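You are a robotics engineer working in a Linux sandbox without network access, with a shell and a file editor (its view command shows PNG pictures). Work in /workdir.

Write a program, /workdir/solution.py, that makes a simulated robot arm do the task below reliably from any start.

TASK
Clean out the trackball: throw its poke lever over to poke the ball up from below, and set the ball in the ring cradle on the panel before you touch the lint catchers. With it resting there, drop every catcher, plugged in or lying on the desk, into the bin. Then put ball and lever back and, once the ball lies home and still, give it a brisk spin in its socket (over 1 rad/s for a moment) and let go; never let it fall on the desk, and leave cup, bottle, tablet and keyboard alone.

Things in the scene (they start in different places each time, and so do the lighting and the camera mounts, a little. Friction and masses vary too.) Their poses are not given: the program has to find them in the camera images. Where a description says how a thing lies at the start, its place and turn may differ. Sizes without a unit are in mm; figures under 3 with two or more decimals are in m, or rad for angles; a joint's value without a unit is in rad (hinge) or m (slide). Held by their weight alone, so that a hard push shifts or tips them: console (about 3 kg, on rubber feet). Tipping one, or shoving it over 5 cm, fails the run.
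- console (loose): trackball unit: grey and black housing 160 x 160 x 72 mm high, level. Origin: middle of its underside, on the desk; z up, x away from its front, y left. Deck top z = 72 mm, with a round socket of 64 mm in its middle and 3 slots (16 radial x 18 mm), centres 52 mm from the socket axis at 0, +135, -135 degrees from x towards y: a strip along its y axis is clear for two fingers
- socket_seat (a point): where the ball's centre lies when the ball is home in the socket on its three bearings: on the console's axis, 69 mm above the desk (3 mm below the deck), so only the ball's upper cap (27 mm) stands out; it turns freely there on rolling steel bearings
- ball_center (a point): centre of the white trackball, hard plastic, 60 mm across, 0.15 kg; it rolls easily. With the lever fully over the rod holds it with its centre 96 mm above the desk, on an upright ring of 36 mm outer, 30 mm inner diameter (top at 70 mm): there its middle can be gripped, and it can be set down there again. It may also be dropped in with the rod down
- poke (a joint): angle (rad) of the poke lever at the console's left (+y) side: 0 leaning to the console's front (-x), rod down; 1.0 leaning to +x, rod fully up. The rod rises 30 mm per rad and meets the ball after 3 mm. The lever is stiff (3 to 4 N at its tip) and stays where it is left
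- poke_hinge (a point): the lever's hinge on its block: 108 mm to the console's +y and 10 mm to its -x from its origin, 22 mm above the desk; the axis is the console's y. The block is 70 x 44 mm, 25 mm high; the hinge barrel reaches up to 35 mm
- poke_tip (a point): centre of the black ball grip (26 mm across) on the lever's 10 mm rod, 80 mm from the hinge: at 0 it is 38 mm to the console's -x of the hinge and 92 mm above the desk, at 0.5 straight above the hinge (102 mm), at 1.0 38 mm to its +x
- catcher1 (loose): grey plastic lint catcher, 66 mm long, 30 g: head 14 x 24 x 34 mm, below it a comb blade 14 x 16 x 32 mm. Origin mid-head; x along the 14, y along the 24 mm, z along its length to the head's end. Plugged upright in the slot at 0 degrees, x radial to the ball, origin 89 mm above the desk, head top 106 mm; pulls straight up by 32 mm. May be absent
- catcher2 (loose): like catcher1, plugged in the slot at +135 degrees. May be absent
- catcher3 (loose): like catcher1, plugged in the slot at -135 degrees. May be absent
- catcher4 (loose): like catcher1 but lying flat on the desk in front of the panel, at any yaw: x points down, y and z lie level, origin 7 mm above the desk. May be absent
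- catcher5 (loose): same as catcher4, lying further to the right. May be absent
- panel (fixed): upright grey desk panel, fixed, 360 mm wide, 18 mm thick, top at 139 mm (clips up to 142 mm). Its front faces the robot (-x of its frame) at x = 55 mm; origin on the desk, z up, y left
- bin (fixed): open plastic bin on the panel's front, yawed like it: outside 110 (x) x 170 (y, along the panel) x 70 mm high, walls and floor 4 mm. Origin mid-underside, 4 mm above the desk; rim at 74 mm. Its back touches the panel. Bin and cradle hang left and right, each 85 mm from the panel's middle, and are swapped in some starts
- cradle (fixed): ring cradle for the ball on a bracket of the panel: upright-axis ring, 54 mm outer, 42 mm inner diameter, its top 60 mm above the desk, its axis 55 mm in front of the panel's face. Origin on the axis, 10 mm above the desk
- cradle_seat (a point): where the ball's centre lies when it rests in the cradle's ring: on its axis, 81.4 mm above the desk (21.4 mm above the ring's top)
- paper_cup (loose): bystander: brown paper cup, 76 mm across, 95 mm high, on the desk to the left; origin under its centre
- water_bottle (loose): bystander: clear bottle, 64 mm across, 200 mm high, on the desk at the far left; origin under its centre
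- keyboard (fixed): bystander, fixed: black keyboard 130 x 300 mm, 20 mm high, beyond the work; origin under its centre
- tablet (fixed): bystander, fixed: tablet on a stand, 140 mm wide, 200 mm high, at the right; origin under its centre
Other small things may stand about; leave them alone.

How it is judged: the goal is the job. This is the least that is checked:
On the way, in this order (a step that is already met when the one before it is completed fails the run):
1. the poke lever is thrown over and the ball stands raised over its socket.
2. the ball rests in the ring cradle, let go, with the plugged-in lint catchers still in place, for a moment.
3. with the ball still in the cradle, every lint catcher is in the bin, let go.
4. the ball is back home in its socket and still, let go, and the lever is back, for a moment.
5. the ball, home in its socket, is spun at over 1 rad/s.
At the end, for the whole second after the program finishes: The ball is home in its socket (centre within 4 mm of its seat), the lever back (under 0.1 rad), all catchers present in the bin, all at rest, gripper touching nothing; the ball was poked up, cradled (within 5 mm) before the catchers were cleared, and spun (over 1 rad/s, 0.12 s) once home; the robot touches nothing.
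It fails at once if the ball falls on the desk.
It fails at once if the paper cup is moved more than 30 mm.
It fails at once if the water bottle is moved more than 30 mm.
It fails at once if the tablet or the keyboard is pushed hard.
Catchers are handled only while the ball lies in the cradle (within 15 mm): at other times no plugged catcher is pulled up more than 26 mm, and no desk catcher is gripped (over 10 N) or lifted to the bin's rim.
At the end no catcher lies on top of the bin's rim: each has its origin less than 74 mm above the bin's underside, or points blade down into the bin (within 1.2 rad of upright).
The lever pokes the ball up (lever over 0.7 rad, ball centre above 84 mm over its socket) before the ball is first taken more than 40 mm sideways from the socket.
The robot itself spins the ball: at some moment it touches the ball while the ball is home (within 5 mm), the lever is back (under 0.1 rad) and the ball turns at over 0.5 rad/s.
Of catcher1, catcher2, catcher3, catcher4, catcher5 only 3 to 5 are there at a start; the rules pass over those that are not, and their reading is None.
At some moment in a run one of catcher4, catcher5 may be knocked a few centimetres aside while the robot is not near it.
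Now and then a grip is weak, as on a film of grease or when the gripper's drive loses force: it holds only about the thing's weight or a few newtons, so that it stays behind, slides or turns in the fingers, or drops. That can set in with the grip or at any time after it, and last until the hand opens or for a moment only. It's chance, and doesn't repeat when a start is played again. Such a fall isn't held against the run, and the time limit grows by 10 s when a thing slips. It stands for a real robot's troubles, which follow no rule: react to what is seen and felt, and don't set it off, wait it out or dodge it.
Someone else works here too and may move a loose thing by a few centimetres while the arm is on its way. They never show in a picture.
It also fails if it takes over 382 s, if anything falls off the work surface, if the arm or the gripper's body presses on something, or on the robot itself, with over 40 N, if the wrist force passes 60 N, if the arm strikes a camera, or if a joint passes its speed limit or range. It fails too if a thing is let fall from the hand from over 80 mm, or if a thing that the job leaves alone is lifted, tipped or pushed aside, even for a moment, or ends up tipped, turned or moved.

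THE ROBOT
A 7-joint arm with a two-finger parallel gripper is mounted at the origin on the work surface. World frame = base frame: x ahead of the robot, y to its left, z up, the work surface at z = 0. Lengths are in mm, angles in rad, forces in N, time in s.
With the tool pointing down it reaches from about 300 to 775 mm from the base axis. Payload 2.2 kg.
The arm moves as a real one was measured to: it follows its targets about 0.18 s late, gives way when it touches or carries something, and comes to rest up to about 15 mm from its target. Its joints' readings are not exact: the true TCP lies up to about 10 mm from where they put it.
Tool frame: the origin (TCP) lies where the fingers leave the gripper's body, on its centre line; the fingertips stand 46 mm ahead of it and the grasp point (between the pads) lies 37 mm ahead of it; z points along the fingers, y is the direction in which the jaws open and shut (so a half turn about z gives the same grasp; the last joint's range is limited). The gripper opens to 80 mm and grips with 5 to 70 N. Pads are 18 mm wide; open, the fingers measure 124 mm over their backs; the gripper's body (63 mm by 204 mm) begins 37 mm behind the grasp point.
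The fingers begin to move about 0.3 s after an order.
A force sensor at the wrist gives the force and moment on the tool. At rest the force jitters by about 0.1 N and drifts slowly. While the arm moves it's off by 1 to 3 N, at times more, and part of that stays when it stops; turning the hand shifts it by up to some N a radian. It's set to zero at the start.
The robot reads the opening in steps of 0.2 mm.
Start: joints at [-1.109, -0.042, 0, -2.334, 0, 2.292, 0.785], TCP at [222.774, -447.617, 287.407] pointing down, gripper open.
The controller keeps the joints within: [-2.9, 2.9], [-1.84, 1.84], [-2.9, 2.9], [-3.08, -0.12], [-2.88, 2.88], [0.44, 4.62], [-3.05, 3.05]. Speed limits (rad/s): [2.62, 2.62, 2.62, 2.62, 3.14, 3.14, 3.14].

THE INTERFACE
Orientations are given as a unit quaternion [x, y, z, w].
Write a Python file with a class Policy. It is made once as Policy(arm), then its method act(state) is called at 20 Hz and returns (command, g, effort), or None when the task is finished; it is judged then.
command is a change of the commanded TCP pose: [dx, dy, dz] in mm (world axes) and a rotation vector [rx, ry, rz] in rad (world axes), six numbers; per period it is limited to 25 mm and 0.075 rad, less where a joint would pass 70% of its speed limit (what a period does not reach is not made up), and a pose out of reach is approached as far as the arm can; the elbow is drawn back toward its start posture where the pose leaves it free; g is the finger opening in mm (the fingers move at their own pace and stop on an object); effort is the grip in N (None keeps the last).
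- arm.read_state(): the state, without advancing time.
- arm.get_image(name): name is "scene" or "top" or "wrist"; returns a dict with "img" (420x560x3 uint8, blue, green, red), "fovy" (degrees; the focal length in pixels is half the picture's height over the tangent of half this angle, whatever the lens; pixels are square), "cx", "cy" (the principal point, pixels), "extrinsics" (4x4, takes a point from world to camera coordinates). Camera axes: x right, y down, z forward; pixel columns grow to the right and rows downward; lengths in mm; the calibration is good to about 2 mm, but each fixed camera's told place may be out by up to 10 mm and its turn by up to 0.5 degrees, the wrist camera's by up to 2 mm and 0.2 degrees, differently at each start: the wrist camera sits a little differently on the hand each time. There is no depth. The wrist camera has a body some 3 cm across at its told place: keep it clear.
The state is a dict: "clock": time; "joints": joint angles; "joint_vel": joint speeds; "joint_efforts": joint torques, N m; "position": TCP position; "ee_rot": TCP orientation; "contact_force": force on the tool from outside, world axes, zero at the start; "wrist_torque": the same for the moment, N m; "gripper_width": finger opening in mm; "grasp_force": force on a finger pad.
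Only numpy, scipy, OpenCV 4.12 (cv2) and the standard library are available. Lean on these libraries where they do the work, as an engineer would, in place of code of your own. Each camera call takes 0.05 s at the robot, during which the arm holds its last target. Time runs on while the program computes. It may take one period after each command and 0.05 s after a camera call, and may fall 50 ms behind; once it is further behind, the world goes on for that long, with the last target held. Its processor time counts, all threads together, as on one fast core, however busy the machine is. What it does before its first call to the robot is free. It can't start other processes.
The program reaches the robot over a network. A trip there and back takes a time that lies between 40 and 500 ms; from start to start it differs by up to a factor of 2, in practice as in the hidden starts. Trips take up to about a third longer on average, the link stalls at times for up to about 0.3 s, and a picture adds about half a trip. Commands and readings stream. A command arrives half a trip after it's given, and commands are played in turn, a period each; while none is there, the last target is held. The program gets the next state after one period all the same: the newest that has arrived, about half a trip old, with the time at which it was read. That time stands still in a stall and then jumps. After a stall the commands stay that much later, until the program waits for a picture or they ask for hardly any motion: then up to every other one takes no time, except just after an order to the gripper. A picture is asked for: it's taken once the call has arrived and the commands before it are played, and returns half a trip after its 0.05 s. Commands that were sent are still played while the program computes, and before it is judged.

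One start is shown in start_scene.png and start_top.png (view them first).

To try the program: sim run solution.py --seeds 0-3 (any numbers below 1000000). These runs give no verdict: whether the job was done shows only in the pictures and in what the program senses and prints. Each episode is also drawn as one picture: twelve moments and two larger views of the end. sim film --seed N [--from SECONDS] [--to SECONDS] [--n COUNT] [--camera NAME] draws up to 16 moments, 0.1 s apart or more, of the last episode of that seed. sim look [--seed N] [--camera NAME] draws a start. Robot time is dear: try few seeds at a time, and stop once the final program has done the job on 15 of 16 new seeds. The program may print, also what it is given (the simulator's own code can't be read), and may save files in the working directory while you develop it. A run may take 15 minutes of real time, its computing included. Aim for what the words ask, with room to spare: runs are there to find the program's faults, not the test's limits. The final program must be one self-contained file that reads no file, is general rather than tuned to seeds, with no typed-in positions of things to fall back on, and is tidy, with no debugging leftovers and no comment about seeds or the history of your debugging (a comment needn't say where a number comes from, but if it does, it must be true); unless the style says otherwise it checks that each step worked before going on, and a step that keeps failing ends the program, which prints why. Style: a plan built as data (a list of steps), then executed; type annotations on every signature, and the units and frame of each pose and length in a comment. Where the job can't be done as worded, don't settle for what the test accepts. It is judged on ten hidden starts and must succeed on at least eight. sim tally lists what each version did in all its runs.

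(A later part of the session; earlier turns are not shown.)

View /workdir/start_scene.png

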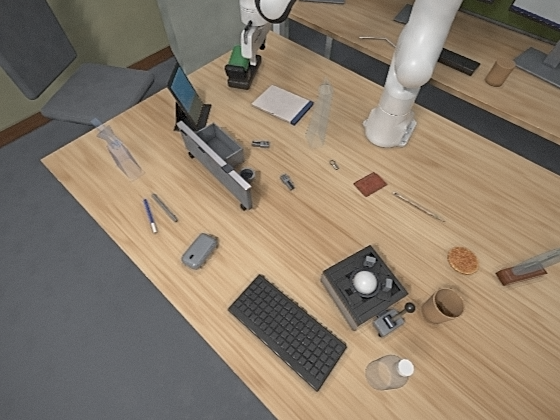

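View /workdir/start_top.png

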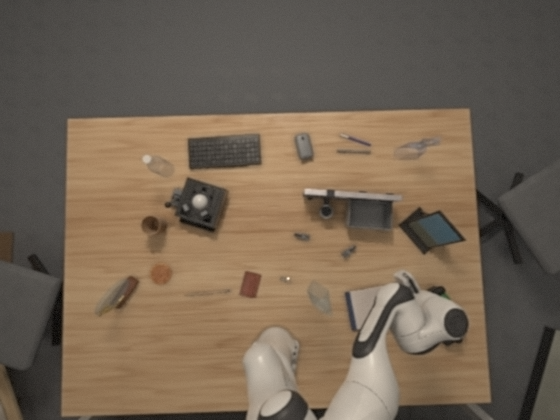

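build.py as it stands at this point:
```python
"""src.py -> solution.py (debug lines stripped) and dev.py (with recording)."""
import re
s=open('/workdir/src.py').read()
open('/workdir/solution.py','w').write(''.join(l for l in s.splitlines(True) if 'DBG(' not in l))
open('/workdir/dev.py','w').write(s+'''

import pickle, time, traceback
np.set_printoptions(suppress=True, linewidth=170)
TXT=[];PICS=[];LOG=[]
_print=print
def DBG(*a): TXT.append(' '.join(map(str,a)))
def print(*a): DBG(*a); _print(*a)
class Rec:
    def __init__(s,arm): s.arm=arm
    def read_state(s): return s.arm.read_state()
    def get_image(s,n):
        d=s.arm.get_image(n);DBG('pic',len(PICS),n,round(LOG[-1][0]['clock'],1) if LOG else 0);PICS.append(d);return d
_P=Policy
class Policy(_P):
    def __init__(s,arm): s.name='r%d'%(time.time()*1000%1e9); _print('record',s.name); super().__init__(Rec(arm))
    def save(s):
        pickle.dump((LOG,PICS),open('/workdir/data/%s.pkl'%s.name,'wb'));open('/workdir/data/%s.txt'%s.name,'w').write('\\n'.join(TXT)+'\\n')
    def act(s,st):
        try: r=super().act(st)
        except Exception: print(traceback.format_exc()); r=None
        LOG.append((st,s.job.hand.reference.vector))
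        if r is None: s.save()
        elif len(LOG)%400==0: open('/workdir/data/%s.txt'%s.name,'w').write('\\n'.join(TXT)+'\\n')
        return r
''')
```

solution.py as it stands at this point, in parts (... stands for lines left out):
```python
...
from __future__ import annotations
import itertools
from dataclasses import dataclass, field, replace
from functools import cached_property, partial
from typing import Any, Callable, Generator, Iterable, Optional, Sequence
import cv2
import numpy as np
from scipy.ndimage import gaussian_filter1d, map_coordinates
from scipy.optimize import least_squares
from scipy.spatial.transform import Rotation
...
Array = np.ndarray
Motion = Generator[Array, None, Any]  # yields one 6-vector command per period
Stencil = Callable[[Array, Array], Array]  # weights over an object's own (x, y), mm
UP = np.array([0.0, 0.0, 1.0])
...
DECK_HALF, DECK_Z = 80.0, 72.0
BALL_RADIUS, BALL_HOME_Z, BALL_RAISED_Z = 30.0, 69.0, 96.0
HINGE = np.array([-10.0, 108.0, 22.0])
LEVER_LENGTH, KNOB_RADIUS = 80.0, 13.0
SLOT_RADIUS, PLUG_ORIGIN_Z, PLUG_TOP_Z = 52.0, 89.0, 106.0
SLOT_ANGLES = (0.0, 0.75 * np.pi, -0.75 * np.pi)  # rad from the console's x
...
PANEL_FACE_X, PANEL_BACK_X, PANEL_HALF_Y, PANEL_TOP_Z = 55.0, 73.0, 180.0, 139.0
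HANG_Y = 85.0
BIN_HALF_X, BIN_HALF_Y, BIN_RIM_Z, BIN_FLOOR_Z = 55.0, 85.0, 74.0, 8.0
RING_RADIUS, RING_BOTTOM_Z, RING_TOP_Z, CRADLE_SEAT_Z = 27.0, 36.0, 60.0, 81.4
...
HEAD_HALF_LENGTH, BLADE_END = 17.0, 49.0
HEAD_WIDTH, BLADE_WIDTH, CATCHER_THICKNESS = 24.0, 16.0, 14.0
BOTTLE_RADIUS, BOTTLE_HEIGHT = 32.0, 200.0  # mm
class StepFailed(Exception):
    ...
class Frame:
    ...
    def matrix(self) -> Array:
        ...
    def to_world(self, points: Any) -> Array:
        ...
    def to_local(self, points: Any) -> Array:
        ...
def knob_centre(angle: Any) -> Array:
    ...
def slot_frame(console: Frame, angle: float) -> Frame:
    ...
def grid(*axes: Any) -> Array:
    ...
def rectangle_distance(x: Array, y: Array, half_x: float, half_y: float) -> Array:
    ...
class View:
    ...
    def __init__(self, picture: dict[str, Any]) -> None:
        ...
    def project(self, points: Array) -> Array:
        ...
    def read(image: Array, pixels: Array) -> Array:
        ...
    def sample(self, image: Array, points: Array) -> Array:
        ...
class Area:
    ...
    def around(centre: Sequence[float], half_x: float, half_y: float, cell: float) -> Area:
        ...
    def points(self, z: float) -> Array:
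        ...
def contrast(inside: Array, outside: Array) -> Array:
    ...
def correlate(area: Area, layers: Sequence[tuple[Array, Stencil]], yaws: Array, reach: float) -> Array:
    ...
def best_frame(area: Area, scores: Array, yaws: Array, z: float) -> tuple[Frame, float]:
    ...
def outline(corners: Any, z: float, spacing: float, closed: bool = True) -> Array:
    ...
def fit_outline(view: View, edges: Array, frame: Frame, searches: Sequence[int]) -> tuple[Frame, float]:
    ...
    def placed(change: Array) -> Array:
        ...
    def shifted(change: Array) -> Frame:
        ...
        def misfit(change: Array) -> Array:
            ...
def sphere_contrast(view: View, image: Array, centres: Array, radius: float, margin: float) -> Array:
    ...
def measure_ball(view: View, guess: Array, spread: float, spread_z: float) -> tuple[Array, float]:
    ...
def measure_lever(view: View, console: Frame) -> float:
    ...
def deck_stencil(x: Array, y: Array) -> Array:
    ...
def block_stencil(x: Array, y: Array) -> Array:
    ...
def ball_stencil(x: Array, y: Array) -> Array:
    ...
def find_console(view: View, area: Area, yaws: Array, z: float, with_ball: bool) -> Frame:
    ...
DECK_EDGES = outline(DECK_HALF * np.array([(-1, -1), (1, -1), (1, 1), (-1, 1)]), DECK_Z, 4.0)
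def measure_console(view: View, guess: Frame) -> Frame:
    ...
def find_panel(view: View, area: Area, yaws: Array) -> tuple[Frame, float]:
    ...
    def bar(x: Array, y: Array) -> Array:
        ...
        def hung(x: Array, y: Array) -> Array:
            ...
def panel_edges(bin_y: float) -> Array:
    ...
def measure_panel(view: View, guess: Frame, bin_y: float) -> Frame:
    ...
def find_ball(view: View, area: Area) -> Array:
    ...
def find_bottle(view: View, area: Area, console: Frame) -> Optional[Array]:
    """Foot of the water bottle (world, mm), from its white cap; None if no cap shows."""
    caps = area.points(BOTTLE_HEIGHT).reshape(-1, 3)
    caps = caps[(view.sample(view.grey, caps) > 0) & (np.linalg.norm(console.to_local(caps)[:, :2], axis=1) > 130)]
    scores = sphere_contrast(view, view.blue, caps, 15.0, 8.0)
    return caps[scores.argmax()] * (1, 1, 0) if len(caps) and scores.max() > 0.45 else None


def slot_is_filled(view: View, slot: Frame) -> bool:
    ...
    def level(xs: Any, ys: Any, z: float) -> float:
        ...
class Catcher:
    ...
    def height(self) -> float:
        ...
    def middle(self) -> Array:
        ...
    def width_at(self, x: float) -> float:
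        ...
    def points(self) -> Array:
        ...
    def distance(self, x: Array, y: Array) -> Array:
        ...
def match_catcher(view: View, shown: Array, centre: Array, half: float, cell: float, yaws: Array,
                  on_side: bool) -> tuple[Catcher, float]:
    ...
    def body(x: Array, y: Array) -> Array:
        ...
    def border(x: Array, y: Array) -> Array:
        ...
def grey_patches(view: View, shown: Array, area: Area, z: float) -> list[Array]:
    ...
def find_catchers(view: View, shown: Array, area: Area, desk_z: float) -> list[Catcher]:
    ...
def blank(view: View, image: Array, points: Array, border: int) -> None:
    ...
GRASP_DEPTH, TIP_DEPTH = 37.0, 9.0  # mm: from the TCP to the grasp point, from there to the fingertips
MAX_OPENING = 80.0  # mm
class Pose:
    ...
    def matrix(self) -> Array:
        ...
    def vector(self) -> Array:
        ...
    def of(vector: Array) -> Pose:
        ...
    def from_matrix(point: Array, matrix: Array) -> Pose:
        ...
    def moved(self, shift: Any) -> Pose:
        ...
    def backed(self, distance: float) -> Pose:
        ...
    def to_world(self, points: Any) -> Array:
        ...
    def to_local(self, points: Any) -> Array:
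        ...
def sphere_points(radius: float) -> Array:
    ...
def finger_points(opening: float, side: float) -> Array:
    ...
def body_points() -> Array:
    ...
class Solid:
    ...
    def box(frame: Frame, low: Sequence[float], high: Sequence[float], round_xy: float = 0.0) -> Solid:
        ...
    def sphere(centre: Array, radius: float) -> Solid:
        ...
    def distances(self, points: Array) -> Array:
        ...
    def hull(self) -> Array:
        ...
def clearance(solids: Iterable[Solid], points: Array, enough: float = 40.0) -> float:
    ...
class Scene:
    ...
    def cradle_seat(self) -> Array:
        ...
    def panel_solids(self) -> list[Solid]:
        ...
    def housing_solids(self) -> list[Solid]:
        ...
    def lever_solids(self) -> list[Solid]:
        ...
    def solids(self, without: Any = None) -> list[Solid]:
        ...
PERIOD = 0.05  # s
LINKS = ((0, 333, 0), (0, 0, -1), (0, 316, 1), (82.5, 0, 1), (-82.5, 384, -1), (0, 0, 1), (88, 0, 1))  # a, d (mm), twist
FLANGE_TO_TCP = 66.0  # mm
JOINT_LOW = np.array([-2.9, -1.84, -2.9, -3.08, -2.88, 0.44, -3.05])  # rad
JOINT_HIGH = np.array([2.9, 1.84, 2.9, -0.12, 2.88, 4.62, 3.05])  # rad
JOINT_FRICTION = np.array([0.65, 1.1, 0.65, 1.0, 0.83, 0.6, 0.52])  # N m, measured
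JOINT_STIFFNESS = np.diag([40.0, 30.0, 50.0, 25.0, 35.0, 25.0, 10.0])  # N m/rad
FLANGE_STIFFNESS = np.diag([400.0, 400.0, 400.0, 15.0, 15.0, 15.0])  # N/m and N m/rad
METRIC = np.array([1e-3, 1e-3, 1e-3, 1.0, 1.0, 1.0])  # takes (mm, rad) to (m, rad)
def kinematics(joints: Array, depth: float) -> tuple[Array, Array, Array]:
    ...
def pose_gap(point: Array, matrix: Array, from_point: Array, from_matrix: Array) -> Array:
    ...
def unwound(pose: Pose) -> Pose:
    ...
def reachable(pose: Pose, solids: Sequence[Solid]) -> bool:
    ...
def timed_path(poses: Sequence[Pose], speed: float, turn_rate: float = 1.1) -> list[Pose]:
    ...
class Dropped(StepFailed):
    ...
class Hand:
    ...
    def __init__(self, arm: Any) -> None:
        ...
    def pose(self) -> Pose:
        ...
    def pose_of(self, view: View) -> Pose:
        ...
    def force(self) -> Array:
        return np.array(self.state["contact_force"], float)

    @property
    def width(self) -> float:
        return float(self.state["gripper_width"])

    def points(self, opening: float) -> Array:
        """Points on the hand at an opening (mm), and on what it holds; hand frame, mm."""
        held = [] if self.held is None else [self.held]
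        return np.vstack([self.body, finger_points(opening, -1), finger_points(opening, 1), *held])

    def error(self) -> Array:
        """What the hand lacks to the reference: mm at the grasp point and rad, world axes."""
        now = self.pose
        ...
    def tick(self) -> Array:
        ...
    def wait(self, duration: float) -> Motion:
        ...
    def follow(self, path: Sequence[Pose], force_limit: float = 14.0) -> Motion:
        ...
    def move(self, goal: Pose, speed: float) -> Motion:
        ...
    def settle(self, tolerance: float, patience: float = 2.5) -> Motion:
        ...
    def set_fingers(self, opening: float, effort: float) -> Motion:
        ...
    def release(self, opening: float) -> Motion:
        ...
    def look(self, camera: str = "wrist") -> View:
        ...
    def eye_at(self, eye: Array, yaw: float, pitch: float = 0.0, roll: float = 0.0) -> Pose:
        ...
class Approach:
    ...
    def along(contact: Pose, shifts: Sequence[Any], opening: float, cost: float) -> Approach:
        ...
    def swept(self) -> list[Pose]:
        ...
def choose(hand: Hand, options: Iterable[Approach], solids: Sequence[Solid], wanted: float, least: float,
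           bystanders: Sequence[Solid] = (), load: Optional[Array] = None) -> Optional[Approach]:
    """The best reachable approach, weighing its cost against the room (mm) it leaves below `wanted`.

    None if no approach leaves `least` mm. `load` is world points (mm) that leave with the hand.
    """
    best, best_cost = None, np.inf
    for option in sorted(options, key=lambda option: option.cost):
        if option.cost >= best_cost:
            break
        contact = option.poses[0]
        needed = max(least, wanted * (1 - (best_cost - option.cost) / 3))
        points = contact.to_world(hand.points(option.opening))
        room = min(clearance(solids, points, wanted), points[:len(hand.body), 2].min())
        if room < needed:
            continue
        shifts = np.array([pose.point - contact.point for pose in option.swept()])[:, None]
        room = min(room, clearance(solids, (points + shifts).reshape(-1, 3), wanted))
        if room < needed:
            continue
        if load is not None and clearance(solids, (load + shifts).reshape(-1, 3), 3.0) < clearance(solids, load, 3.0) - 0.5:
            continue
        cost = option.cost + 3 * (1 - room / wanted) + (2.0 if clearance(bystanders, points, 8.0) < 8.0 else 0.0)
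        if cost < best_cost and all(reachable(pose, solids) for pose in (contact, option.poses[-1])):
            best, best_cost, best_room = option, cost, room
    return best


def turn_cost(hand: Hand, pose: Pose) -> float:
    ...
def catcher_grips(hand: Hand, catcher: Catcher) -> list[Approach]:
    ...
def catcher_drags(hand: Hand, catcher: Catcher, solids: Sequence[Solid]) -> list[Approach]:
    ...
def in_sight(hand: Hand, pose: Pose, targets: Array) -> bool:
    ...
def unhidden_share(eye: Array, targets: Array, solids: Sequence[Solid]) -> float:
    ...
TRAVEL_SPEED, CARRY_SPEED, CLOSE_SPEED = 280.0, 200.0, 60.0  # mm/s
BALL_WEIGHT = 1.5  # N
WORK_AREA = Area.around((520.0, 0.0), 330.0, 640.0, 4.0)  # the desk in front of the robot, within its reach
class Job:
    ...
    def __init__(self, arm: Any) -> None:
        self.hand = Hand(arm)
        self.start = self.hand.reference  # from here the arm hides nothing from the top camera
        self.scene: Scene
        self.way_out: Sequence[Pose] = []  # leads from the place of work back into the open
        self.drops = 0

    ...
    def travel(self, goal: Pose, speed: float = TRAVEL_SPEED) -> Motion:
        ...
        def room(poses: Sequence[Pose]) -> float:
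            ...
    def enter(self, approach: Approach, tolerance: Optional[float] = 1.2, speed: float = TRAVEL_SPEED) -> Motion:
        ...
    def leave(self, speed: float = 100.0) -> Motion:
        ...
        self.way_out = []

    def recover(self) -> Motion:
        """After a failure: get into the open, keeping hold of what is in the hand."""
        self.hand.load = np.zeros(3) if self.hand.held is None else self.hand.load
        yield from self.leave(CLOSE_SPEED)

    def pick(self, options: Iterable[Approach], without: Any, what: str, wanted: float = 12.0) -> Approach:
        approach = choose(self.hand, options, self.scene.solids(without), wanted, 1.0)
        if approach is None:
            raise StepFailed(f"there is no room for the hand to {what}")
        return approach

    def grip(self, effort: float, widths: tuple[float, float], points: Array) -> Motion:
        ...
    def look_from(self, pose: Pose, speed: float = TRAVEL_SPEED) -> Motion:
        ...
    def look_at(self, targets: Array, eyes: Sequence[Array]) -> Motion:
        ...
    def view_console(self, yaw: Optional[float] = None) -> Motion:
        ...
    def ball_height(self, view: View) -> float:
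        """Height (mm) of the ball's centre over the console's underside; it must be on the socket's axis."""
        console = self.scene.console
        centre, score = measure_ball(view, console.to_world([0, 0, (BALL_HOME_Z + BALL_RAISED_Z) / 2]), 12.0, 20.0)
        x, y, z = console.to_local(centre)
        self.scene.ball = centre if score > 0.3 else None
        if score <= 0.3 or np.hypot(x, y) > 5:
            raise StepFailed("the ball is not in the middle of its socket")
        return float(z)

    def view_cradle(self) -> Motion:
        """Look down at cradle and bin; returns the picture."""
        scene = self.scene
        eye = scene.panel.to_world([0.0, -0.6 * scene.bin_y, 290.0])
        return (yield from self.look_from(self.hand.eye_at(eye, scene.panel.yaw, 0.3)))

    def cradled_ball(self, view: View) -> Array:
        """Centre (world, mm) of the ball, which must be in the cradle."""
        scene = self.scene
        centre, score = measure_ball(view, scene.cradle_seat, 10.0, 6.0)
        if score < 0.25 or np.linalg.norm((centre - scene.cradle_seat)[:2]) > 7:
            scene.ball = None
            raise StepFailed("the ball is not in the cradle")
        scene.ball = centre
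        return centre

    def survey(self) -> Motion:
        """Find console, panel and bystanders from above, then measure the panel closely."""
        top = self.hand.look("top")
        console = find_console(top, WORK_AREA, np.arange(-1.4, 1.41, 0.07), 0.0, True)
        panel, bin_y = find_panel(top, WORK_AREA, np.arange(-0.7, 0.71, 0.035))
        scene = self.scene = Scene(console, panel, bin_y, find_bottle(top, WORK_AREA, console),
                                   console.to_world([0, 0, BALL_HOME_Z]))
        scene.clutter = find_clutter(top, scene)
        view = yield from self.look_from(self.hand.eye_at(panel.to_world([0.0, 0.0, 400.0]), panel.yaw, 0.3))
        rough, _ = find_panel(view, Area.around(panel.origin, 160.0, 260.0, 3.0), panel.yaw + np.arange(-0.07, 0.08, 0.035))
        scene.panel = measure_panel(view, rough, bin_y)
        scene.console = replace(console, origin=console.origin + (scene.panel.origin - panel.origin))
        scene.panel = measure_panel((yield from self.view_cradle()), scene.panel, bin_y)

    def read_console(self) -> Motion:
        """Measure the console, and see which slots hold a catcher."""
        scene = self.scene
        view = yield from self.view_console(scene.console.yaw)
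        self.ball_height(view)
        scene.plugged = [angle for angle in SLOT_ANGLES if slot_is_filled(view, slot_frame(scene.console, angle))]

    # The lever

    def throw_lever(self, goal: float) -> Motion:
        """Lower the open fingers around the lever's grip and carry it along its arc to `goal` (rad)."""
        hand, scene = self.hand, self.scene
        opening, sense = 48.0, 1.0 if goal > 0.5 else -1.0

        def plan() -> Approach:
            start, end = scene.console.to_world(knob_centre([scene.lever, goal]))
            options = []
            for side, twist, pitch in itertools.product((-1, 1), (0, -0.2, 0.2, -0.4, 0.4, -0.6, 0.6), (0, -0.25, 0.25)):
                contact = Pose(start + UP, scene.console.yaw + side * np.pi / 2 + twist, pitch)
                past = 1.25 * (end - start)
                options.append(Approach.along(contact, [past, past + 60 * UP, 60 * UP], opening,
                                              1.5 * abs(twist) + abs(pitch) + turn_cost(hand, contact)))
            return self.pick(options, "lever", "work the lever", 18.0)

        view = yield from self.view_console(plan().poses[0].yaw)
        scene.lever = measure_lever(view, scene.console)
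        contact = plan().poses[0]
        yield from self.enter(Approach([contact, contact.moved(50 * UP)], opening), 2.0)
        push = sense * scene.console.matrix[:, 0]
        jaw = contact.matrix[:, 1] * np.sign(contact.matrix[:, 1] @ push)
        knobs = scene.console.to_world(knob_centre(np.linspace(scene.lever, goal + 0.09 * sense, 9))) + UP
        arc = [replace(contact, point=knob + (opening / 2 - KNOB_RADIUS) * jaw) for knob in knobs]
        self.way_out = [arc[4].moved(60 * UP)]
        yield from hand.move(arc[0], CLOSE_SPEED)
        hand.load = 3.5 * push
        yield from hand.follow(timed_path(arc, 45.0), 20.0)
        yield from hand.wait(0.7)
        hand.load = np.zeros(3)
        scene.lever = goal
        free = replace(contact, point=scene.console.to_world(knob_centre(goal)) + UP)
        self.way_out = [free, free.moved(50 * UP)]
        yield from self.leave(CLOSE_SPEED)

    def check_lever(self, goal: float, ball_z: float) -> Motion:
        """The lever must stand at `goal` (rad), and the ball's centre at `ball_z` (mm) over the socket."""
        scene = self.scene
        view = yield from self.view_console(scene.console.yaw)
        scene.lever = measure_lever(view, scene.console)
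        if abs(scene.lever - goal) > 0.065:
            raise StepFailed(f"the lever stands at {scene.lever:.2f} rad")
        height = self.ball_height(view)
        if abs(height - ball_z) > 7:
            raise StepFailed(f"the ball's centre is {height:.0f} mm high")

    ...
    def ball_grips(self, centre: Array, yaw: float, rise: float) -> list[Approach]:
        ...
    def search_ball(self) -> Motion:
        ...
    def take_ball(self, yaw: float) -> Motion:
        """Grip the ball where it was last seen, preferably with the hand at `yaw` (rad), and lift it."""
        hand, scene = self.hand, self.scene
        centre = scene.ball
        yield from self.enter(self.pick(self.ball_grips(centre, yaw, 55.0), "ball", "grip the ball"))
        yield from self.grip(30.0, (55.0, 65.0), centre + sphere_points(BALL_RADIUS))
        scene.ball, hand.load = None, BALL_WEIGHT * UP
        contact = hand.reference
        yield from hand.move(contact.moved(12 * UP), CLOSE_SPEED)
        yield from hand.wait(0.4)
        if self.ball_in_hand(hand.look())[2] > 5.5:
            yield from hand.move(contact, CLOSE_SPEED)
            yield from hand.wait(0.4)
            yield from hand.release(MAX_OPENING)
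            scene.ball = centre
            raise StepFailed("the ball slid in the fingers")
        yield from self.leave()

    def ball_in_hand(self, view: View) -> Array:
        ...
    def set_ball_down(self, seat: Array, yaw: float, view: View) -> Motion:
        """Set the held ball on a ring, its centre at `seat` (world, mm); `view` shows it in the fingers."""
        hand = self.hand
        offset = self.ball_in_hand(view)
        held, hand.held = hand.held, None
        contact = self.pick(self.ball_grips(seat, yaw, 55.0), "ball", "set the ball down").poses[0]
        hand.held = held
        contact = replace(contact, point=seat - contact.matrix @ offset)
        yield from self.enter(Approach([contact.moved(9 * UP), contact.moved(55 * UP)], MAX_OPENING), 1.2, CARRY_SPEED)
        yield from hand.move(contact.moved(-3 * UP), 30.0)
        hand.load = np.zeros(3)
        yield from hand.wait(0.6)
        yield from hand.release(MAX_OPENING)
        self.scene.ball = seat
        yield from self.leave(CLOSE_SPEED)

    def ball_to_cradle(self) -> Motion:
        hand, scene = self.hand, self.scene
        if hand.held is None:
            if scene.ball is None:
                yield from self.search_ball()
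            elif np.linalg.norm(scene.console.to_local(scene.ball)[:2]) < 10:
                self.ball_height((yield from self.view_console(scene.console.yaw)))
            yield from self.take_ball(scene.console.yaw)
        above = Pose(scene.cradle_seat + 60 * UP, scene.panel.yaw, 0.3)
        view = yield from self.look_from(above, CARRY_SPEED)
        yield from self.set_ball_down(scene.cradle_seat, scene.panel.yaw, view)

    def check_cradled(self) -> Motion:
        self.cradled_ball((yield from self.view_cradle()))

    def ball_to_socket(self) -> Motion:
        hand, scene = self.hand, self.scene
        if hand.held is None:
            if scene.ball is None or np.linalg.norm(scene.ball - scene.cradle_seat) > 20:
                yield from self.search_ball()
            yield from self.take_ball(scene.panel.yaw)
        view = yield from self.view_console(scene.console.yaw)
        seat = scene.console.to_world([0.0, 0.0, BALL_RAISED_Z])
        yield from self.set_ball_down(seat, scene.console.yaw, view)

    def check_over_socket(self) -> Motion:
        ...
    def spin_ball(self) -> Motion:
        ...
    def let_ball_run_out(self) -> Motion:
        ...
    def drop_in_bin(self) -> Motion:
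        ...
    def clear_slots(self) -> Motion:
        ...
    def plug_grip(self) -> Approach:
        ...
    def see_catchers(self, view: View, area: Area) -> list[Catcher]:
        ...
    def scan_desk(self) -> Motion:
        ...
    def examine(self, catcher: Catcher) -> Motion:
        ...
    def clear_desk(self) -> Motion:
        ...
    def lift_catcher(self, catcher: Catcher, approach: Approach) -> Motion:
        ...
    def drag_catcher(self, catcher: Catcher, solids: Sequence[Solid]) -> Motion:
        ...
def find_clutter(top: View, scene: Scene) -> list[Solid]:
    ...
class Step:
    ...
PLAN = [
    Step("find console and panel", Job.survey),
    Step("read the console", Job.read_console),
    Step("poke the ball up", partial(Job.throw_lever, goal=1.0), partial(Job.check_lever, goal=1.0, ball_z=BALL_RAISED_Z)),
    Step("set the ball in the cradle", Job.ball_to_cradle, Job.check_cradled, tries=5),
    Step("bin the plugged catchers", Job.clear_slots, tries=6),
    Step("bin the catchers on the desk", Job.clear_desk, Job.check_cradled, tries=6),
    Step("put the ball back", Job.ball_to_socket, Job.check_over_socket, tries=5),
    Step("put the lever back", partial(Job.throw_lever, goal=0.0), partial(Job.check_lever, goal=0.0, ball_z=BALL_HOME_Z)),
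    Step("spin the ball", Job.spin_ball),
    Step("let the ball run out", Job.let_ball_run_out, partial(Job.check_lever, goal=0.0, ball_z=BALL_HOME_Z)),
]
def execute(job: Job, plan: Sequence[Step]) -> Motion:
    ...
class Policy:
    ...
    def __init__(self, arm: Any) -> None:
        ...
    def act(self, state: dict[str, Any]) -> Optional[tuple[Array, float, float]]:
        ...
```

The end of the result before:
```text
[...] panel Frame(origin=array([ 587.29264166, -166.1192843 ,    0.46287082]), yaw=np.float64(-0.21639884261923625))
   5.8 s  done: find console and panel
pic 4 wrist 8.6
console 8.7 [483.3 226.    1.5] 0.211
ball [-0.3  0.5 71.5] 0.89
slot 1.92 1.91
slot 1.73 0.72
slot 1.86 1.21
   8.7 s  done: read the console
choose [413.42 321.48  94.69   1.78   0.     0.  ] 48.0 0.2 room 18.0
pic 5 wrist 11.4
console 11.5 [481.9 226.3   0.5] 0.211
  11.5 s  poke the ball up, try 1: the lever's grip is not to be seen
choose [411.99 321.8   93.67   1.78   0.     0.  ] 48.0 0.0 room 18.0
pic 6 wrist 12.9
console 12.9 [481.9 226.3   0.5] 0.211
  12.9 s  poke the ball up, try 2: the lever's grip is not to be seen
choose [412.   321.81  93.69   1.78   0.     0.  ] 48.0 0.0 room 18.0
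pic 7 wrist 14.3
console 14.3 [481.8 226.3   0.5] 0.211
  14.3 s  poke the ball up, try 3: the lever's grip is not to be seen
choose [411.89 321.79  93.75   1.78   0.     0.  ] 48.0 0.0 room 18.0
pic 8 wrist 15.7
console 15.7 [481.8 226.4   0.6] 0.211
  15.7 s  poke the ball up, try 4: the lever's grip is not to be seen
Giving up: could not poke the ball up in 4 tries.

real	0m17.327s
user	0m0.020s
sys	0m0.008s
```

```bash
cd /workdir; python3 - <<'E'
s=open('src.py').read()
a=s.index('        def plan() -> Approach:');b=s.index('        yield from self.enter(Approach([contact, contact.moved(50 * UP)], opening), 2.0)')
s=s[:a]+'''        scene.lever = measure_lever((yield from self.view_console(scene.console.yaw)), scene.console)
        start, end = scene.console.to_world(knob_centre([scene.lever, goal]))
        past, options = 1.25 * (end - start), []
        for side, twist, pitch in itertools.product((-1, 1), (0, -0.2, 0.2, -0.4, 0.4, -0.6, 0.6), (0, -0.25, 0.25)):
            pose = Pose(start + UP, scene.console.yaw + side * np.pi / 2 + twist, pitch)
            cost = 1.5 * abs(twist) + abs(pitch) + turn_cost(hand, pose)
            options.append(Approach.along(pose, [past, past + 60 * UP, 60 * UP], opening, cost))
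        contact = self.pick(options, "lever", "work the lever", 18.0).poses[0]
'''+s[b:]
open('src.py','w').write(s)
E
cat > go.sh <<'E'
python3 /workdir/build.py; sim run /workdir/dev.py --seeds $1 | tee /workdir/last.out
E
sh go.sh 5-5 | head -3; cat $(ls -t data/r*.txt|head -1)
```

```text
seed 5: ran (82.98 s, 1.18 s of it while the program computed)
  peaks (forces smoothed over 0.04 s; joint_speed as a share of its limit): {'wrist_N': 10.81, 'joint_speed': 0.38}; upsets: ['catcher5 knocked at 61.8 s']
  printed:
pic 0 wrist 0
pic 1 top 0
clutter [(array([ 204., -450.,   60.]), array([ 64., 170.,  60.])), (array([ 434., -578.,   60.]), array([42., 78., 60.]))]
pic 2 wrist 4.0
panel Frame(origin=array([ 582., -160.,    0.]), yaw=-0.24499999999999955) Frame(origin=array([ 588.67966224, -167.62754014,    2.93683179]), yaw=np.float64(-0.22026435569072625))
pic 3 wrist 5.8
panel Frame(origin=array([ 587.25332142, -166.00550939,    0.61983195]), yaw=np.float64(-0.21684447923813738))
   5.9 s  done: find console and panel
pic 4 wrist 8.7
console 8.8 [483.3 226.    1.5] 0.21
ball [-0.4  0.2 71.5] 0.89
slot 1.93 1.91
slot 1.73 0.72
slot 1.87 1.19
   8.8 s  done: read the console
pic 5 wrist 10.1
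console 10.2 [483.4 225.9   1.5] 0.211
choose [415.57 321.77  95.84   1.78   0.     0.  ] 48.0 0.19 room 18.0
settle 14.1 22 [0.1 0.5 2.2] [-0.004 -0.005  0.002] [0.8 1.2 3.2] [ 0.2 -1.5 -0.2]
settle 15.8 2 [0.2 0.9 0.6] [ 0.001  0.001 -0.001] [0.9 1.3 3.3] [ 0.6 -1.7 -0. ]
lever end [ 5.4  1.5 -9.3  0.  -0.  -0. ] [-6.7 -4.3  6.4]
pic 6 wrist 22.9
console 23.0 [483.5 225.9   1.6] 0.211
lever 0.9900000000000009
ball [-0.4  0.4 98.8] 0.83
  23.0 s  done: poke the ball up
pic 7 wrist 24.4
console 24.4 [483.6 225.8   1.6] 0.211
ball [ 0.   0.1 99. ] 0.84
choose [483.61 225.98 102.12   0.21   0.     0.  ] 80.0 0.0 room 12.0
settle 26.8 16 [-0.3 -1.6  0.3] [ 0.001  0.002 -0.008] [0.2 1.3 4.4] [-0.7 -0.9 -0.2]
settle 28.8 5 [ 0.9  0.6 -0.4] [ 0.002  0.001 -0.005] [0.5 1.6 4.3] [-0.8 -0.8  0.1]
grip 29.8 59.082 30.000019306316972 [ 0.84 -0.08 -0.6  -0.    0.   -0.  ] [-0.4 -0.8 -0.2]
pic 8 wrist 30.7
in hand [ 0.3 -0.4  7.5] 0.5 59.082 30.00008873641491
  33.0 s  set the ball in the cradle, try 1: the ball slid in the fingers
pic 9 wrist 35.4
console 35.4 [483.6 225.9   1.6] 0.211
ball [-0.6  0.4 96.8] 0.84
choose [482.92 226.13  99.81   0.21   0.     0.  ] 80.0 0.0 room 12.0
settle 37.7 13 [-0.9 -0.8  0.1] [-0.003 -0.     0.   ] [-0.   1.1  5.4] [-0.6 -0.9 -0.2]
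settle 40.7 26 [ 0.4  0.1 -0.7] [-0.001 -0.     0.001] [1.8 1.8 2.9] [-0.5 -0.5  0.1]
grip 41.6 59.082 30.000007040798664 [ 0.18 -0.02 -0.02 -0.   -0.    0.  ] [-0.5 -0.6  0.9]
pic 10 wrist 42.5
in hand [ 0.  -0.3  1.5] 0.53 59.082 29.999696938320994
pic 11 wrist 48.1
in hand [ 0.2 -0.1  0.1] 0.3 59.082 30.000721905380487
  48.2 s  set the ball in the cradle, try 2: there is no room for the hand to set the ball down
pic 12 top 50.8
pic 13 top 52.2
pic 14 wrist 56.1
stray [428.36862836 219.40729864  33.        ] 0.17542167007923126
pic 15 wrist 57.8
stray [427.03253146 214.90541069  53.25      ] 0.13385704159736633
  57.9 s  set the ball in the cradle, try 3: the ball is not to be seen
pic 16 top 61.4
pic 17 top 62.8
pic 18 top 64.1
pic 19 wrist 68.0
stray [428.45845505 220.36559393  28.5       ] 0.1628497838973999
pic 20 wrist 69.5
stray [427.05529881 211.79483406  51.        ] 0.14248627424240112
  69.6 s  set the ball in the cradle, try 4: the ball is not to be seen
pic 21 top 73.1
pic 22 top 74.4
pic 23 top 75.8
pic 24 wrist 79.7
stray [426.82951729 240.11987146  49.5       ] 0.25534147024154663
pic 25 wrist 81.2
stray [423.76924738 234.24829915  76.5       ] 0.17258116602897644
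  81.2 s  set the ball in the cradle, try 5: the ball is not to be seen
Giving up: could not set the ball in the cradle in 5 tries.
```

```bash
cd /workdir; cat > ld.py <<'E'
import pickle,glob,os,sys
DBG=print
exec(open('/workdir/src.py').read())
np.set_printoptions(suppress=True,linewidth=170,precision=2)
def load(n=None):
    f='/workdir/data/%s.pkl'%n if n else max(glob.glob('/workdir/data/r*.pkl'),key=os.path.getmtime)
    return pickle.load(open(f,'rb'))
def sheet(P,ks,fn='m.png',cols=3):
    I=[cv2.putText(P[k]['img'].copy(),str(k),(5,20),0,.7,(0,255,255),2) for k in ks];I+=[I[0]*0]*(-len(I)%cols)
    cv2.imwrite(fn,np.vstack([np.hstack(I[i:i+cols]) for i in range(0,len(I),cols)]))
E
python3 -c "
from ld import *
L,P=load();v=View(P[1]);c=Frame(np.array([483.,226,0]),.2);print(find_bottle(v,WORK_AREA,c));sheet(P,[3,6,8,10,11,12])"
```

View /workdir/m.png

```text
[ 618. -216.    0.]
```

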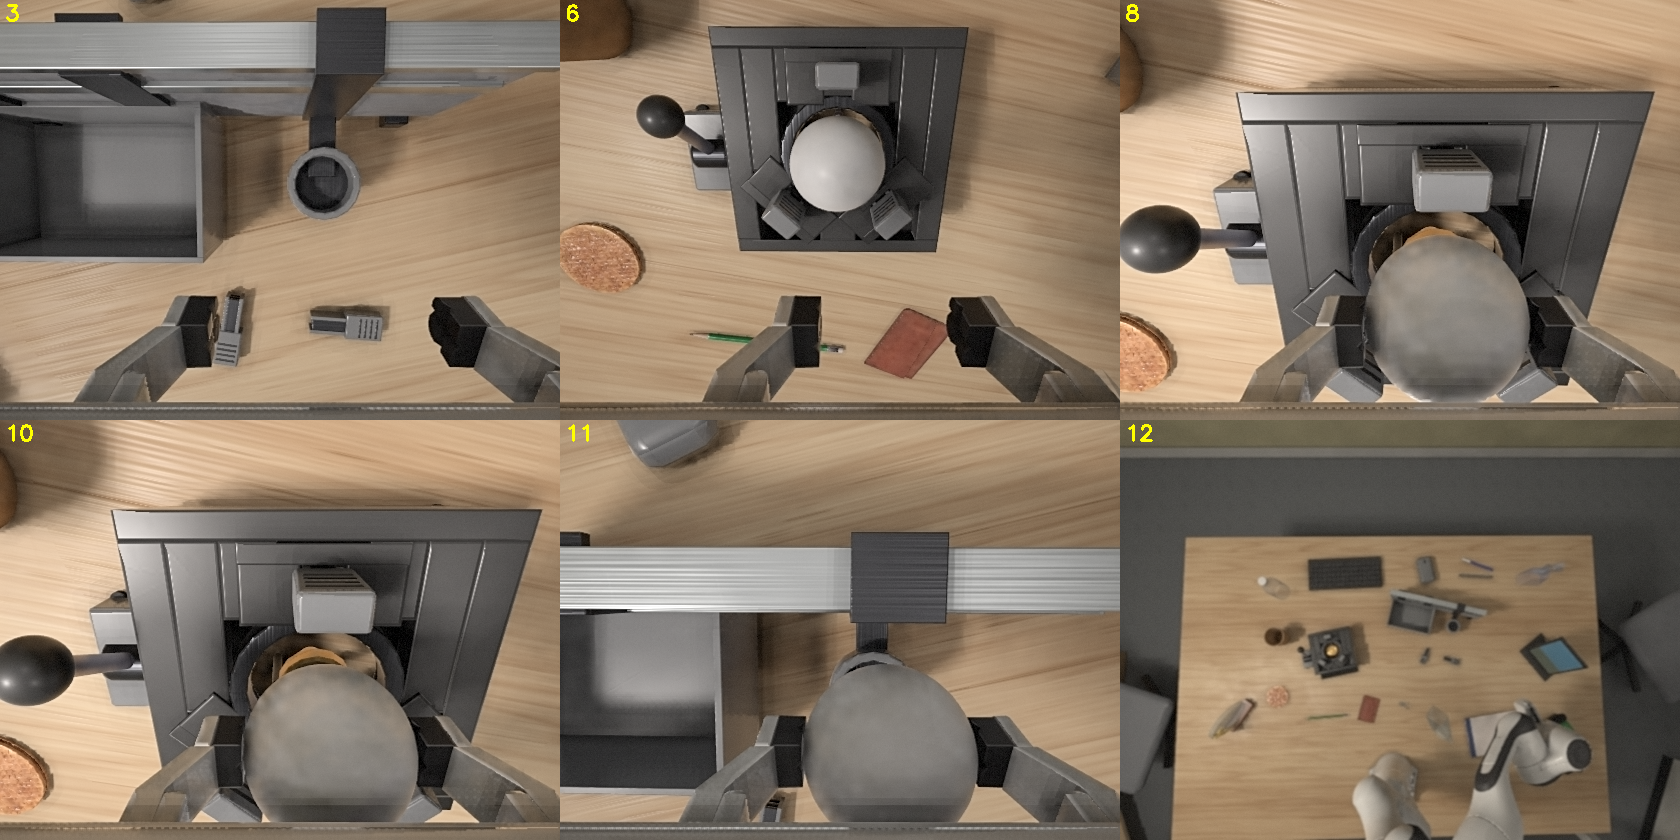

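```bash
cd /workdir; cat > ed.py <<'E'
def edit(*pairs):
    s=open('/workdir/src.py').read()
    for p in pairs:
        if len(p)==2:
            assert s.count(p[0])==1,(s.count(p[0]),p[0]); s=s.replace(p[0],p[1])
        else:
            assert s.count(p[0])==1,(s.count(p[0]),p[0]); a=s.index(p[0]);b=s.index(p[1],a);s=s[:a]+p[2]+s[b:]
    open('/workdir/src.py','w').write(s)
E
python3 - <<'E'
from ed import edit
edit(
('''    caps = caps[(view.sample(view.grey, caps) > 0) & (np.linalg.norm(console.to_local(caps)[:, :2], axis=1) > 130)]
''','''    away = caps - console.origin
    caps = caps[(view.sample(view.grey, caps) > 0) & (away[:, 1] > 60) & (np.linalg.norm(away[:, :2], axis=1) > 130)]
'''),
('"""Foot of the water bottle (world, mm), from its white cap; None if no cap shows."""','"""Foot of the water bottle (world, mm), from its white cap left of the console; None if none shows."""'),
('        self.scene.ball = centre if score > 0.3 else None','''        return float(z)
''','''        if score < 0.3 or np.hypot(x, y) > 5:
            self.scene.ball = None
            raise StepFailed("the ball is not in the middle of its socket")
        self.scene.ball = console.to_world([0, 0, BALL_RAISED_Z if z > 92 else z])
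'''),
('''    def cradled_ball(''','''    def survey''','''    def check_cradled(self) -> Motion:
        """The ball must lie in the cradle."""
        scene = self.scene
        scene.panel = self.panel_at_cradle
        centre, score = measure_ball((yield from self.view_cradle()), scene.cradle_seat, 12.0, 0.0)
        DBG('cradled', np.round(centre - scene.cradle_seat, 1), round(score, 2))
        if score < 0.2 or np.linalg.norm(centre - scene.cradle_seat) > 6:
            scene.ball = None
            raise StepFailed("the ball is not in the cradle")
        scene.ball = scene.cradle_seat

'''),
('''    def check_cradled(self) -> Motion:
        self.cradled_ball((yield from self.view_cradle()))

''',''),
("        scene.panel = measure_panel((yield from self.view_cradle()), scene.panel, bin_y)","        scene.panel = self.panel_at_cradle = measure_panel((yield from self.view_cradle()), scene.panel, bin_y)"),
("        self.scene: Scene\n","        self.scene: Scene\n        self.panel_at_cradle: Frame  # the panel's frame as it reads with the hand over the cradle\n"),
('''        contact = hand.reference
        yield from hand.move(contact.moved(12 * UP)''','''        yield from self.enter(Approach([contact.moved(9 * UP)''','''        yield from self.leave(CLOSE_SPEED)

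    def set_ball_down(self, seat: Array, yaw: float) -> Motion:
        """Set the held ball on a ring, its centre at `seat` (world, mm), preferably at `yaw` (rad)."""
        hand = self.hand
        contact = self.pick(self.ball_grips(seat, yaw, 55.0), "ball", "set the ball down", loaded=False).poses[0]
        contact = replace(contact, point=seat - contact.matrix @ (hand.held.mean(0) * (1, 0, 1)))
'''),
('''        above = Pose(scene.cradle_seat + 60 * UP''','''
    def ball_to_socket''','''        yield from self.set_ball_down(scene.cradle_seat, scene.panel.yaw)
'''),
('''        view = yield from self.view_console(scene.console.yaw)
        seat = scene.console.to_world([0.0, 0.0, BALL_RAISED_Z])
        yield from self.set_ball_down(seat, scene.console.yaw, view)''','''        yield from self.view_console(scene.console.yaw)
        yield from self.set_ball_down(scene.console.to_world([0.0, 0.0, BALL_RAISED_Z]), scene.console.yaw)'''),
('''what: str, wanted: float = 12.0) -> Approach:
        approach = choose(self.hand, options, self.scene.solids(without), wanted, 1.0)''','''what: str, wanted: float = 12.0,
             loaded: bool = True) -> Approach:
        """The best approach among all obstacles but `without`; `loaded` counts the held thing as part of the hand."""
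        approach = choose(self.hand, options, self.scene.solids(without), wanted, 1.0, loaded=loaded)'''),
("load: Optional[Array] = None) -> Optional[Approach]:","load: Optional[Array] = None,\n           loaded: bool = True) -> Optional[Approach]:"),
("points = contact.to_world(hand.points(option.opening))","points = contact.to_world(hand.points(option.opening, loaded))"),
('''    def points(self, opening: float) -> Array:
        """Points on the hand at an opening (mm), and on what it holds; hand frame, mm."""
        held = [] if self.held is None else [self.held]''','''    def points(self, opening: float, loaded: bool = True) -> Array:
        """Points on the hand at an opening (mm) and, if `loaded`, on what it holds; hand frame, mm."""
        held = [self.held] if loaded and self.held is not None else []'''),
("pose = Pose(start + UP, scene","pose = Pose(start - 4 * UP, scene"),
('''goal + 0.09 * sense, 9))) + UP
''','''goal + 0.08 * sense, 9)))
        knobs[:, 2] += np.linspace(-4, 5, 9)  # the grip rolls down the pad that pushes it
'''),
("knob_centre(goal)) + UP)","knob_centre(goal)) + 4 * UP)"),
)
E
sh go.sh 5-5 | head -3; cat $(ls -t data/r*.txt|head -1)
```

```text
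seed 5: ran (206.02 s, 2.37 s of it while the program computed)
  peaks (forces smoothed over 0.04 s; joint_speed as a share of its limit): {'wrist_N': 10.4, 'joint_speed': 0.52}; upsets: ['catcher5 knocked at 61.8 s']
  printed:
pic 0 wrist 0
pic 1 top 0
clutter [(array([ 204., -450.,   60.]), array([ 64., 170.,  60.])), (array([ 434., -578.,   60.]), array([42., 78., 60.]))]
pic 2 wrist 3.9
panel Frame(origin=array([ 582., -160.,    0.]), yaw=-0.24499999999999955) Frame(origin=array([ 588.65483681, -167.59356677,    3.1437459 ]), yaw=np.float64(-0.22058984302475168))
pic 3 wrist 5.7
panel Frame(origin=array([ 587.17040512, -166.11865696,    0.89904971]), yaw=np.float64(-0.2153792600144428))
   5.8 s  done: find console and panel
pic 4 wrist 8.6
console 8.7 [483.3 226.    1.5] 0.211
ball [-0.3  0.5 71.5] 0.89
slot 1.92 1.91
slot 1.73 0.74
slot 1.85 1.21
   8.7 s  done: read the console
pic 5 wrist 10.0
console 10.1 [483.4 225.9   1.4] 0.211
choose [415.25 321.78  90.58   1.78   0.     0.  ] 48.0 0.19 room 18.0
settle 14.0 22 [-0.   0.6  1.9] [-0.004 -0.005  0.002] [0.9 1.2 3.4] [ 0.5 -1.6 -0.1]
settle 15.7 2 [0.1 0.8 0.4] [ 0.002  0.002 -0.002] [0.9 1.4 3.5] [ 0.4 -1.6 -0.1]
lever end [ 4.2  3.8 -7.7  0.  -0.  -0. ] [-6.3 -4.9  5.9]
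pic 6 wrist 22.8
console 22.9 [483.5 226.    1.5] 0.211
lever 0.9900000000000009
ball [-0.3  0.1 99. ] 0.84
  22.9 s  done: poke the ball up
pic 7 wrist 24.2
console 24.2 [483.6 225.9   1.6] 0.211
ball [ 0.   0.3 99. ] 0.85
choose [483.59 225.93  99.08   0.21   0.     0.  ] 80.0 0.0 room 12.0
settle 26.7 17 [-0.2 -1.9  0.3] [ 0.     0.002 -0.007] [0.2 1.4 4.4] [-0.6 -0.6  0.1]
settle 28.6 4 [ 1.   0.2 -0.5] [ 0.001  0.001 -0.002] [0.5 1.5 4.3] [-0.5 -0.8 -0.1]
grip 29.6 59.082 29.99999625608325 [ 0.88 -0.17 -0.65 -0.    0.   -0.  ] [-0.5 -0.9 -0.2]
choose [ 568.57 -249.06   83.73   -0.22    0.3     0.  ] 80.0 0.25 room 12.0
settle 35.5 25 [ 0.8  0.4 -0.7] [-0.008  0.004  0.008] [ 0.8 -1.4  3.1] [-0.7 -0.5 -1.7]
settle 37.2 6 [-0.2 -0.6  0.2] [ 0.002  0.    -0.008] [ 0.8 -1.5  3.2] [-0.9 -0.4 -1.4]
set down [ 0.3 -0.8 -4.9 -0.   0.  -0. ] [-5.3  1.9  4.1]
pic 8 wrist 42.4
cradled [-1.1  0.4  0. ] 0.45
  42.4 s  done: set the ball in the cradle
choose [534.44 236.82  93.58   0.21   0.     0.  ] 50.0 0.06 room 8.0
pic 9 wrist 45.3
console 45.3 [483.5 225.9   1.4] 0.211
slot 1.87 1.87
slot 1.75 0.48
slot 1.98 1.11
choose [534.32 236.79  93.39   0.21   0.     0.  ] 50.0 0.06 room 8.0
settle 47.9 17 [-0.8  1.2 -0.7] [-0.004 -0.002  0.007] [ 0.  -0.6  5.1] [-0.3 -0.7 -0. ]
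settle 51.0 26 [ 0.3  0.5 -0.8] [ 0.006  0.004 -0.001] [1.7 1.5 3.6] [-0.6 -1.  -0.1]
grip 52.1 23.816 24.961363077163696 [-0.2   0.36 -0.14  0.    0.    0.  ] [-1.1 -1.1  2.2]
choose [ 593.02 -113.59   78.85   -0.22    0.3     0.  ] 41.816 0.65 room 12.0
settle 56.6 8 [0.6 0.1 0.5] [-0.003 -0.003 -0.003] [1.8 1.6 3.7] [-1.  -0.5 -0.3]
choose [439.82 254.17  93.39  -0.57   0.     0.  ] 50.0 0.05 room 8.0
pic 10 wrist 62.5
console 62.6 [483.6 225.1   1.6] 0.211
slot 0.27 0.18
slot 1.6 0.38
slot 2.01 1.21
choose [439.93 253.39  93.63  -0.57   0.     0.  ] 50.0 0.05 room 8.0
settle 65.2 16 [ 0.5 -1.5  1.1] [ 0.002 -0.002 -0.001] [1.8 1.5 3.9] [-0.5 -0.4  0.1]
settle 67.2 4 [ 0.1  0.1 -0.3] [ 0.001 -0.002 -0.003] [1.8 1.5 3.9] [-0.3 -0.4  0.1]
grip 68.2 23.816 24.946665465831757 [-0.22  0.5  -0.29  0.   -0.   -0.  ] [-0.2 -0.3 -0.1]
choose [606.95 -51.03  79.08  -0.22   0.3    0.  ] 41.816 0.64 room 12.0
settle 72.9 5 [-1.2 -1.8  2.4] [-0.001 -0.004 -0.003] [1.6 1.3 4.2] [-1.2 -0.5 -0.4]
choose [455.31 181.48  93.63  -0.57   0.     0.  ] 40.0 0.05 room 8.0
pic 11 wrist 78.5
console 78.5 [483.6 225.    1.6] 0.211
slot 0.31 0.18
slot 0.29 0.07
slot 2.0 1.22
choose [455.3  181.39  93.62  -0.57   0.     0.  ] 40.0 0.05 room 8.0
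settle 80.8 13 [-1.5 -0.4 -0.5] [ 0.001  0.001 -0.001] [1.  2.  5.1] [-0.6 -0.3 -0. ]
settle 84.0 26 [ 0.3  0.3 -0.8] [ 0.001  0.    -0.001] [1.8 2.6 2.9] [-0.3 -0.1  0.3]
grip 85.0 13.74 24.999648928642273 [ 0.46  0.3  -0.16  0.   -0.   -0.  ] [-0.3 -0.3  0.3]
choose [599.49 -82.34  80.21  -0.22   0.3    0.  ] 31.740000000000002 0.64 room 12.0
settle 89.0 4 [-0.1 -2.8  1.8] [-0.005 -0.002  0.002] [1.8 2.2 3.1] [-0.9 -0.4 -0.7]
pic 12 wrist 94.7
console 94.7 [483.6 225.5   1.7] 0.211
slot 0.23 0.19
slot 0.39 0.08
slot 0.88 0.13
  94.7 s  done: bin the plugged catchers
pic 13 wrist 96.8
reg console 0.71 [478.4 223.6   0.7]
reg panel 0.3 [ 587.6 -161.1    7. ]
patch [ 458. -136.    7.] 1504.0 0.81 False [ 445. -131.    7.] 5.88
pic 14 wrist 99.0
reg console 0.0 [478.4 223.6   0.7]
reg panel 0.0 [ 587.6 -161.1    7. ]
patch [ 451. -137.    7.] 1260.0 0.86 False [ 439. -132.    7.] 5.88
patch [ 465. -259.    7.] 308.0 0.7 True [ 463. -259.    7.] 4.42
choose [ 446.79 -134.73   17.92   -0.4     0.25    0.  ] 46.0 0.22 room 12.0
settle 102.2 17 [-0.8  1.2 -0.9] [ 0.002  0.001 -0.009] [1.4 1.5 4.1] [-1.  -0.5 -0.5]
settle 105.6 32 [ 0.3 -0.4 -0.8] [-0.004  0.001  0.005] [ 2.1 -0.1  1.4] [-1.  -0.4 -0.2]
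grip 107.2 23.816 24.923201501369476 [-0.29 -0.11  0.48  0.    0.   -0.  ] [-0.6 -0.2 -0. ]
choose [ 604.39 -108.88   72.67    2.92   -0.3     0.  ] 41.816 1.4 room 11.5
settle 113.9 19 [-0.4 -0.7  3.8] [ 0.006 -0.006  0.006] [ 2.4 -0.1  4.5] [ 0.6 -1.1  0.2]
pic 15 wrist 118.8
reg console 0.23 [476.2 223.2   0.3]
reg panel 0.58 [ 590.1 -165.4    6. ]
pic 16 wrist 121.2
reg console 0.0 [478.4 223.6   0.7]
reg panel 0.22 [ 590.3 -160.4   16.6]
patch [ 451. -290.    6.] 1252.0 0.82 False [ 447. -302.    6.] 1.27
pic 17 wrist 123.2
reg console 0.0 [478.4 223.6   0.7]
reg panel 0.0 [ 590.1 -165.4    6. ]
patch [ 450. -289.    6.] 1272.0 0.86 False [ 446. -301.    6.] 1.27
choose [ 448.26 -293.69   14.95    1.27    0.      0.  ] 46.0 0.2 room 12.0
settle 126.6 2 [ 0.6 -2.1 -0.6] [-0.003  0.003  0.003] [ 2.6 -0.3  4.4] [-0.  -1.1 -0. ]
settle 130.1 35 [ 0.4 -0.  -0.7] [-0.009  0.005  0.003] [ 2.  -1.8  2.7] [-0.3 -1.5 -0.1]
grip 131.8 23.816 24.826170802116394 [-0.67 -0.45  0.08 -0.    0.    0.  ] [-0.3 -1.5  0.2]
choose [619.04 -65.98  73.78   2.92  -0.3    0.  ] 41.816 1.86 room 12.0
settle 136.3 4 [1.  2.7 2.5] [ 0.01  -0.008 -0.004] [ 2.2 -1.5  3. ] [ 0.3 -1.  -0.1]
pic 18 wrist 140.8
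reg console 0.21 [476.  223.2   0.3]
reg panel 0.6 [ 590.8 -166.1    4.9]
pic 19 wrist 143.4
reg console 0.0 [478.4 223.6   0.7]
reg panel 0.22 [ 591.9 -159.7   10.7]
pic 20 wrist 145.5
reg console 0.0 [478.4 223.6   0.7]
reg panel 0.0 [ 590.8 -166.1    4.9]
patch [ 657. -450.    5.] 504.0 0.18 True [ 642. -445.    5.] 0.58
pic 21 wrist 149.3
cradled [-1.1  0.4  0. ] 0.45
 149.3 s  done: bin the catchers on the desk
choose [ 568.57 -249.06   83.73   -0.22    0.3     0.  ] 80.0 0.15 room 12.0
settle 152.0 20 [-1.1  0.2 -0.2] [ 0.011  0.    -0.015] [ 0.1 -0.7  4.7] [-0.8 -0.4 -0.3]
settle 155.5 37 [ 0.1 -0.3 -0.3] [ 0.    -0.     0.005] [ 1.7 -1.4  3. ] [-1.  -0.2 -0.3]
grip 156.5 59.082 29.999914476647973 [-0.36 -0.78 -0.54  0.   -0.   -0.01] [-0.9  0.5 -0.1]
pic 22 wrist 161.1
console 161.1 [483.4 226.    1.6] 0.211
choose [483.45 226.03  99.05   0.21   0.     0.  ] 80.0 0.0 room 12.0
settle 163.6 14 [-1.   0.2 -0. ] [0.002 0.001 0.003] [ 0.6 -0.5  4.5] [-0.3 -0.7 -1.3]
settle 166.5 27 [ 0.4  0.3 -0.7] [ 0.004  0.002 -0.001] [1.7 1.3 2.7] [-0.7 -0.5 -1. ]
set down [-0.1 -0.2 -0.7  0.   0.  -0. ] [-0.9 -0.6  0.9]
pic 23 wrist 171.3
console 171.3 [483.6 225.9   1.6] 0.211
ball [-0.4  0.1 99. ] 0.81
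 171.3 s  done: put the ball back
pic 24 wrist 172.7
console 172.7 [483.6 225.8   1.6] 0.211
choose [487.96 337.23  90.19   1.78   0.     0.  ] 48.0 0.19 room 18.0
settle 175.7 4 [-0.1 -0.9  2.1] [-0.004 -0.003  0.001] [1.7 1.2 2.9] [ 0.2 -1.6  0.1]
settle 177.4 3 [-0.3  0.1  1. ] [-0.006 -0.005  0.003] [1.7 1.2 3.1] [-0.1 -1.5  0.4]
lever end [-3.7 -3.1 -1.9 -0.   0.  -0. ] [4.1 0.5 1.5]
pic 25 wrist 184.6
console 184.6 [483.5 225.8   1.6] 0.211
lever -0.00999999999999987
ball [-0.2  0.3 70.8] 0.9
 184.6 s  done: put the lever back
pic 26 wrist 186.2
console 186.2 [483.6 225.9   1.6] 0.211
settle 188.7 16 [-1.2 -0.8  0.4] [ 0.002  0.001 -0.004] [0.7 1.  4.3] [-0.6 -1.   0.1]
settle 190.1 3 [0.6 0.2 0.1] [ 0.001  0.001 -0.003] [0.8 1.  4.3] [-0.6 -0.9  0. ]
press 5.0 [-0.5 -0.2 -6.2 -0.   0.  -0. ] [-0.2  0.1  2.9]
[[191.41  -9.11  10.2    2.86]
 [191.45  -9.1   10.21   3.02]
 [191.51  -9.1   10.18   2.78]
 [191.55  -9.11  10.19   2.86]
 [191.62  -9.1   10.2    3.04]
 [191.67  -9.09  10.16   2.9 ]
 [191.72  -9.12  10.21   2.77]
 [191.76  -8.98  10.19   2.96]
 [191.79  -8.82  10.2    3.09]
 [191.87  -7.26  10.2    3.49]
 [191.92  -4.82  10.16   3.61]
 [191.97  -1.19  10.02   4.43]
 [192.02   3.53   9.93   3.12]
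 [192.02   3.53   9.93   3.12]
 [192.02   3.53   9.93   3.12]
 [192.02   3.53   9.93   3.12]
 [192.02   3.53   9.93   3.12]
 [192.02   3.53   9.93   3.12]
 [192.28  33.17   8.98   0.64]
 [192.33  36.04   9.88   0.76]
 [192.41  37.7   11.47   0.72]
 [192.47  37.65  12.69   0.26]
 [192.51  37.74  13.74  -0.47]
 [192.57  37.96  16.13  -0.65]
 [192.62  38.58  19.26  -0.4 ]
 [192.67  39.81  23.37  -0.12]
 [192.72  41.68  28.29   0.02]
 [192.77  44.06  33.72   0.19]
 [192.82  46.7   39.41   0.78]
 [192.87  49.31  44.94   1.22]
 [192.89  50.55  47.5    1.55]
 [192.92  51.92  50.56   2.  ]
 [193.02  54.31  56.29   0.67]
 [193.07  54.68  57.62   0.68]
 [193.11  54.76  57.96   0.49]]
 193.2 s  done: spin the ball
pic 27 wrist 194.7
console 194.8 [483.7 226.    1.6] 0.211
pic 28 wrist 204.2
console 204.2 [483.6 225.8   1.5] 0.211
lever -0.00999999999999987
ball [-0.2  0.3 71.5] 0.89
 204.2 s  done: let the ball run out
```

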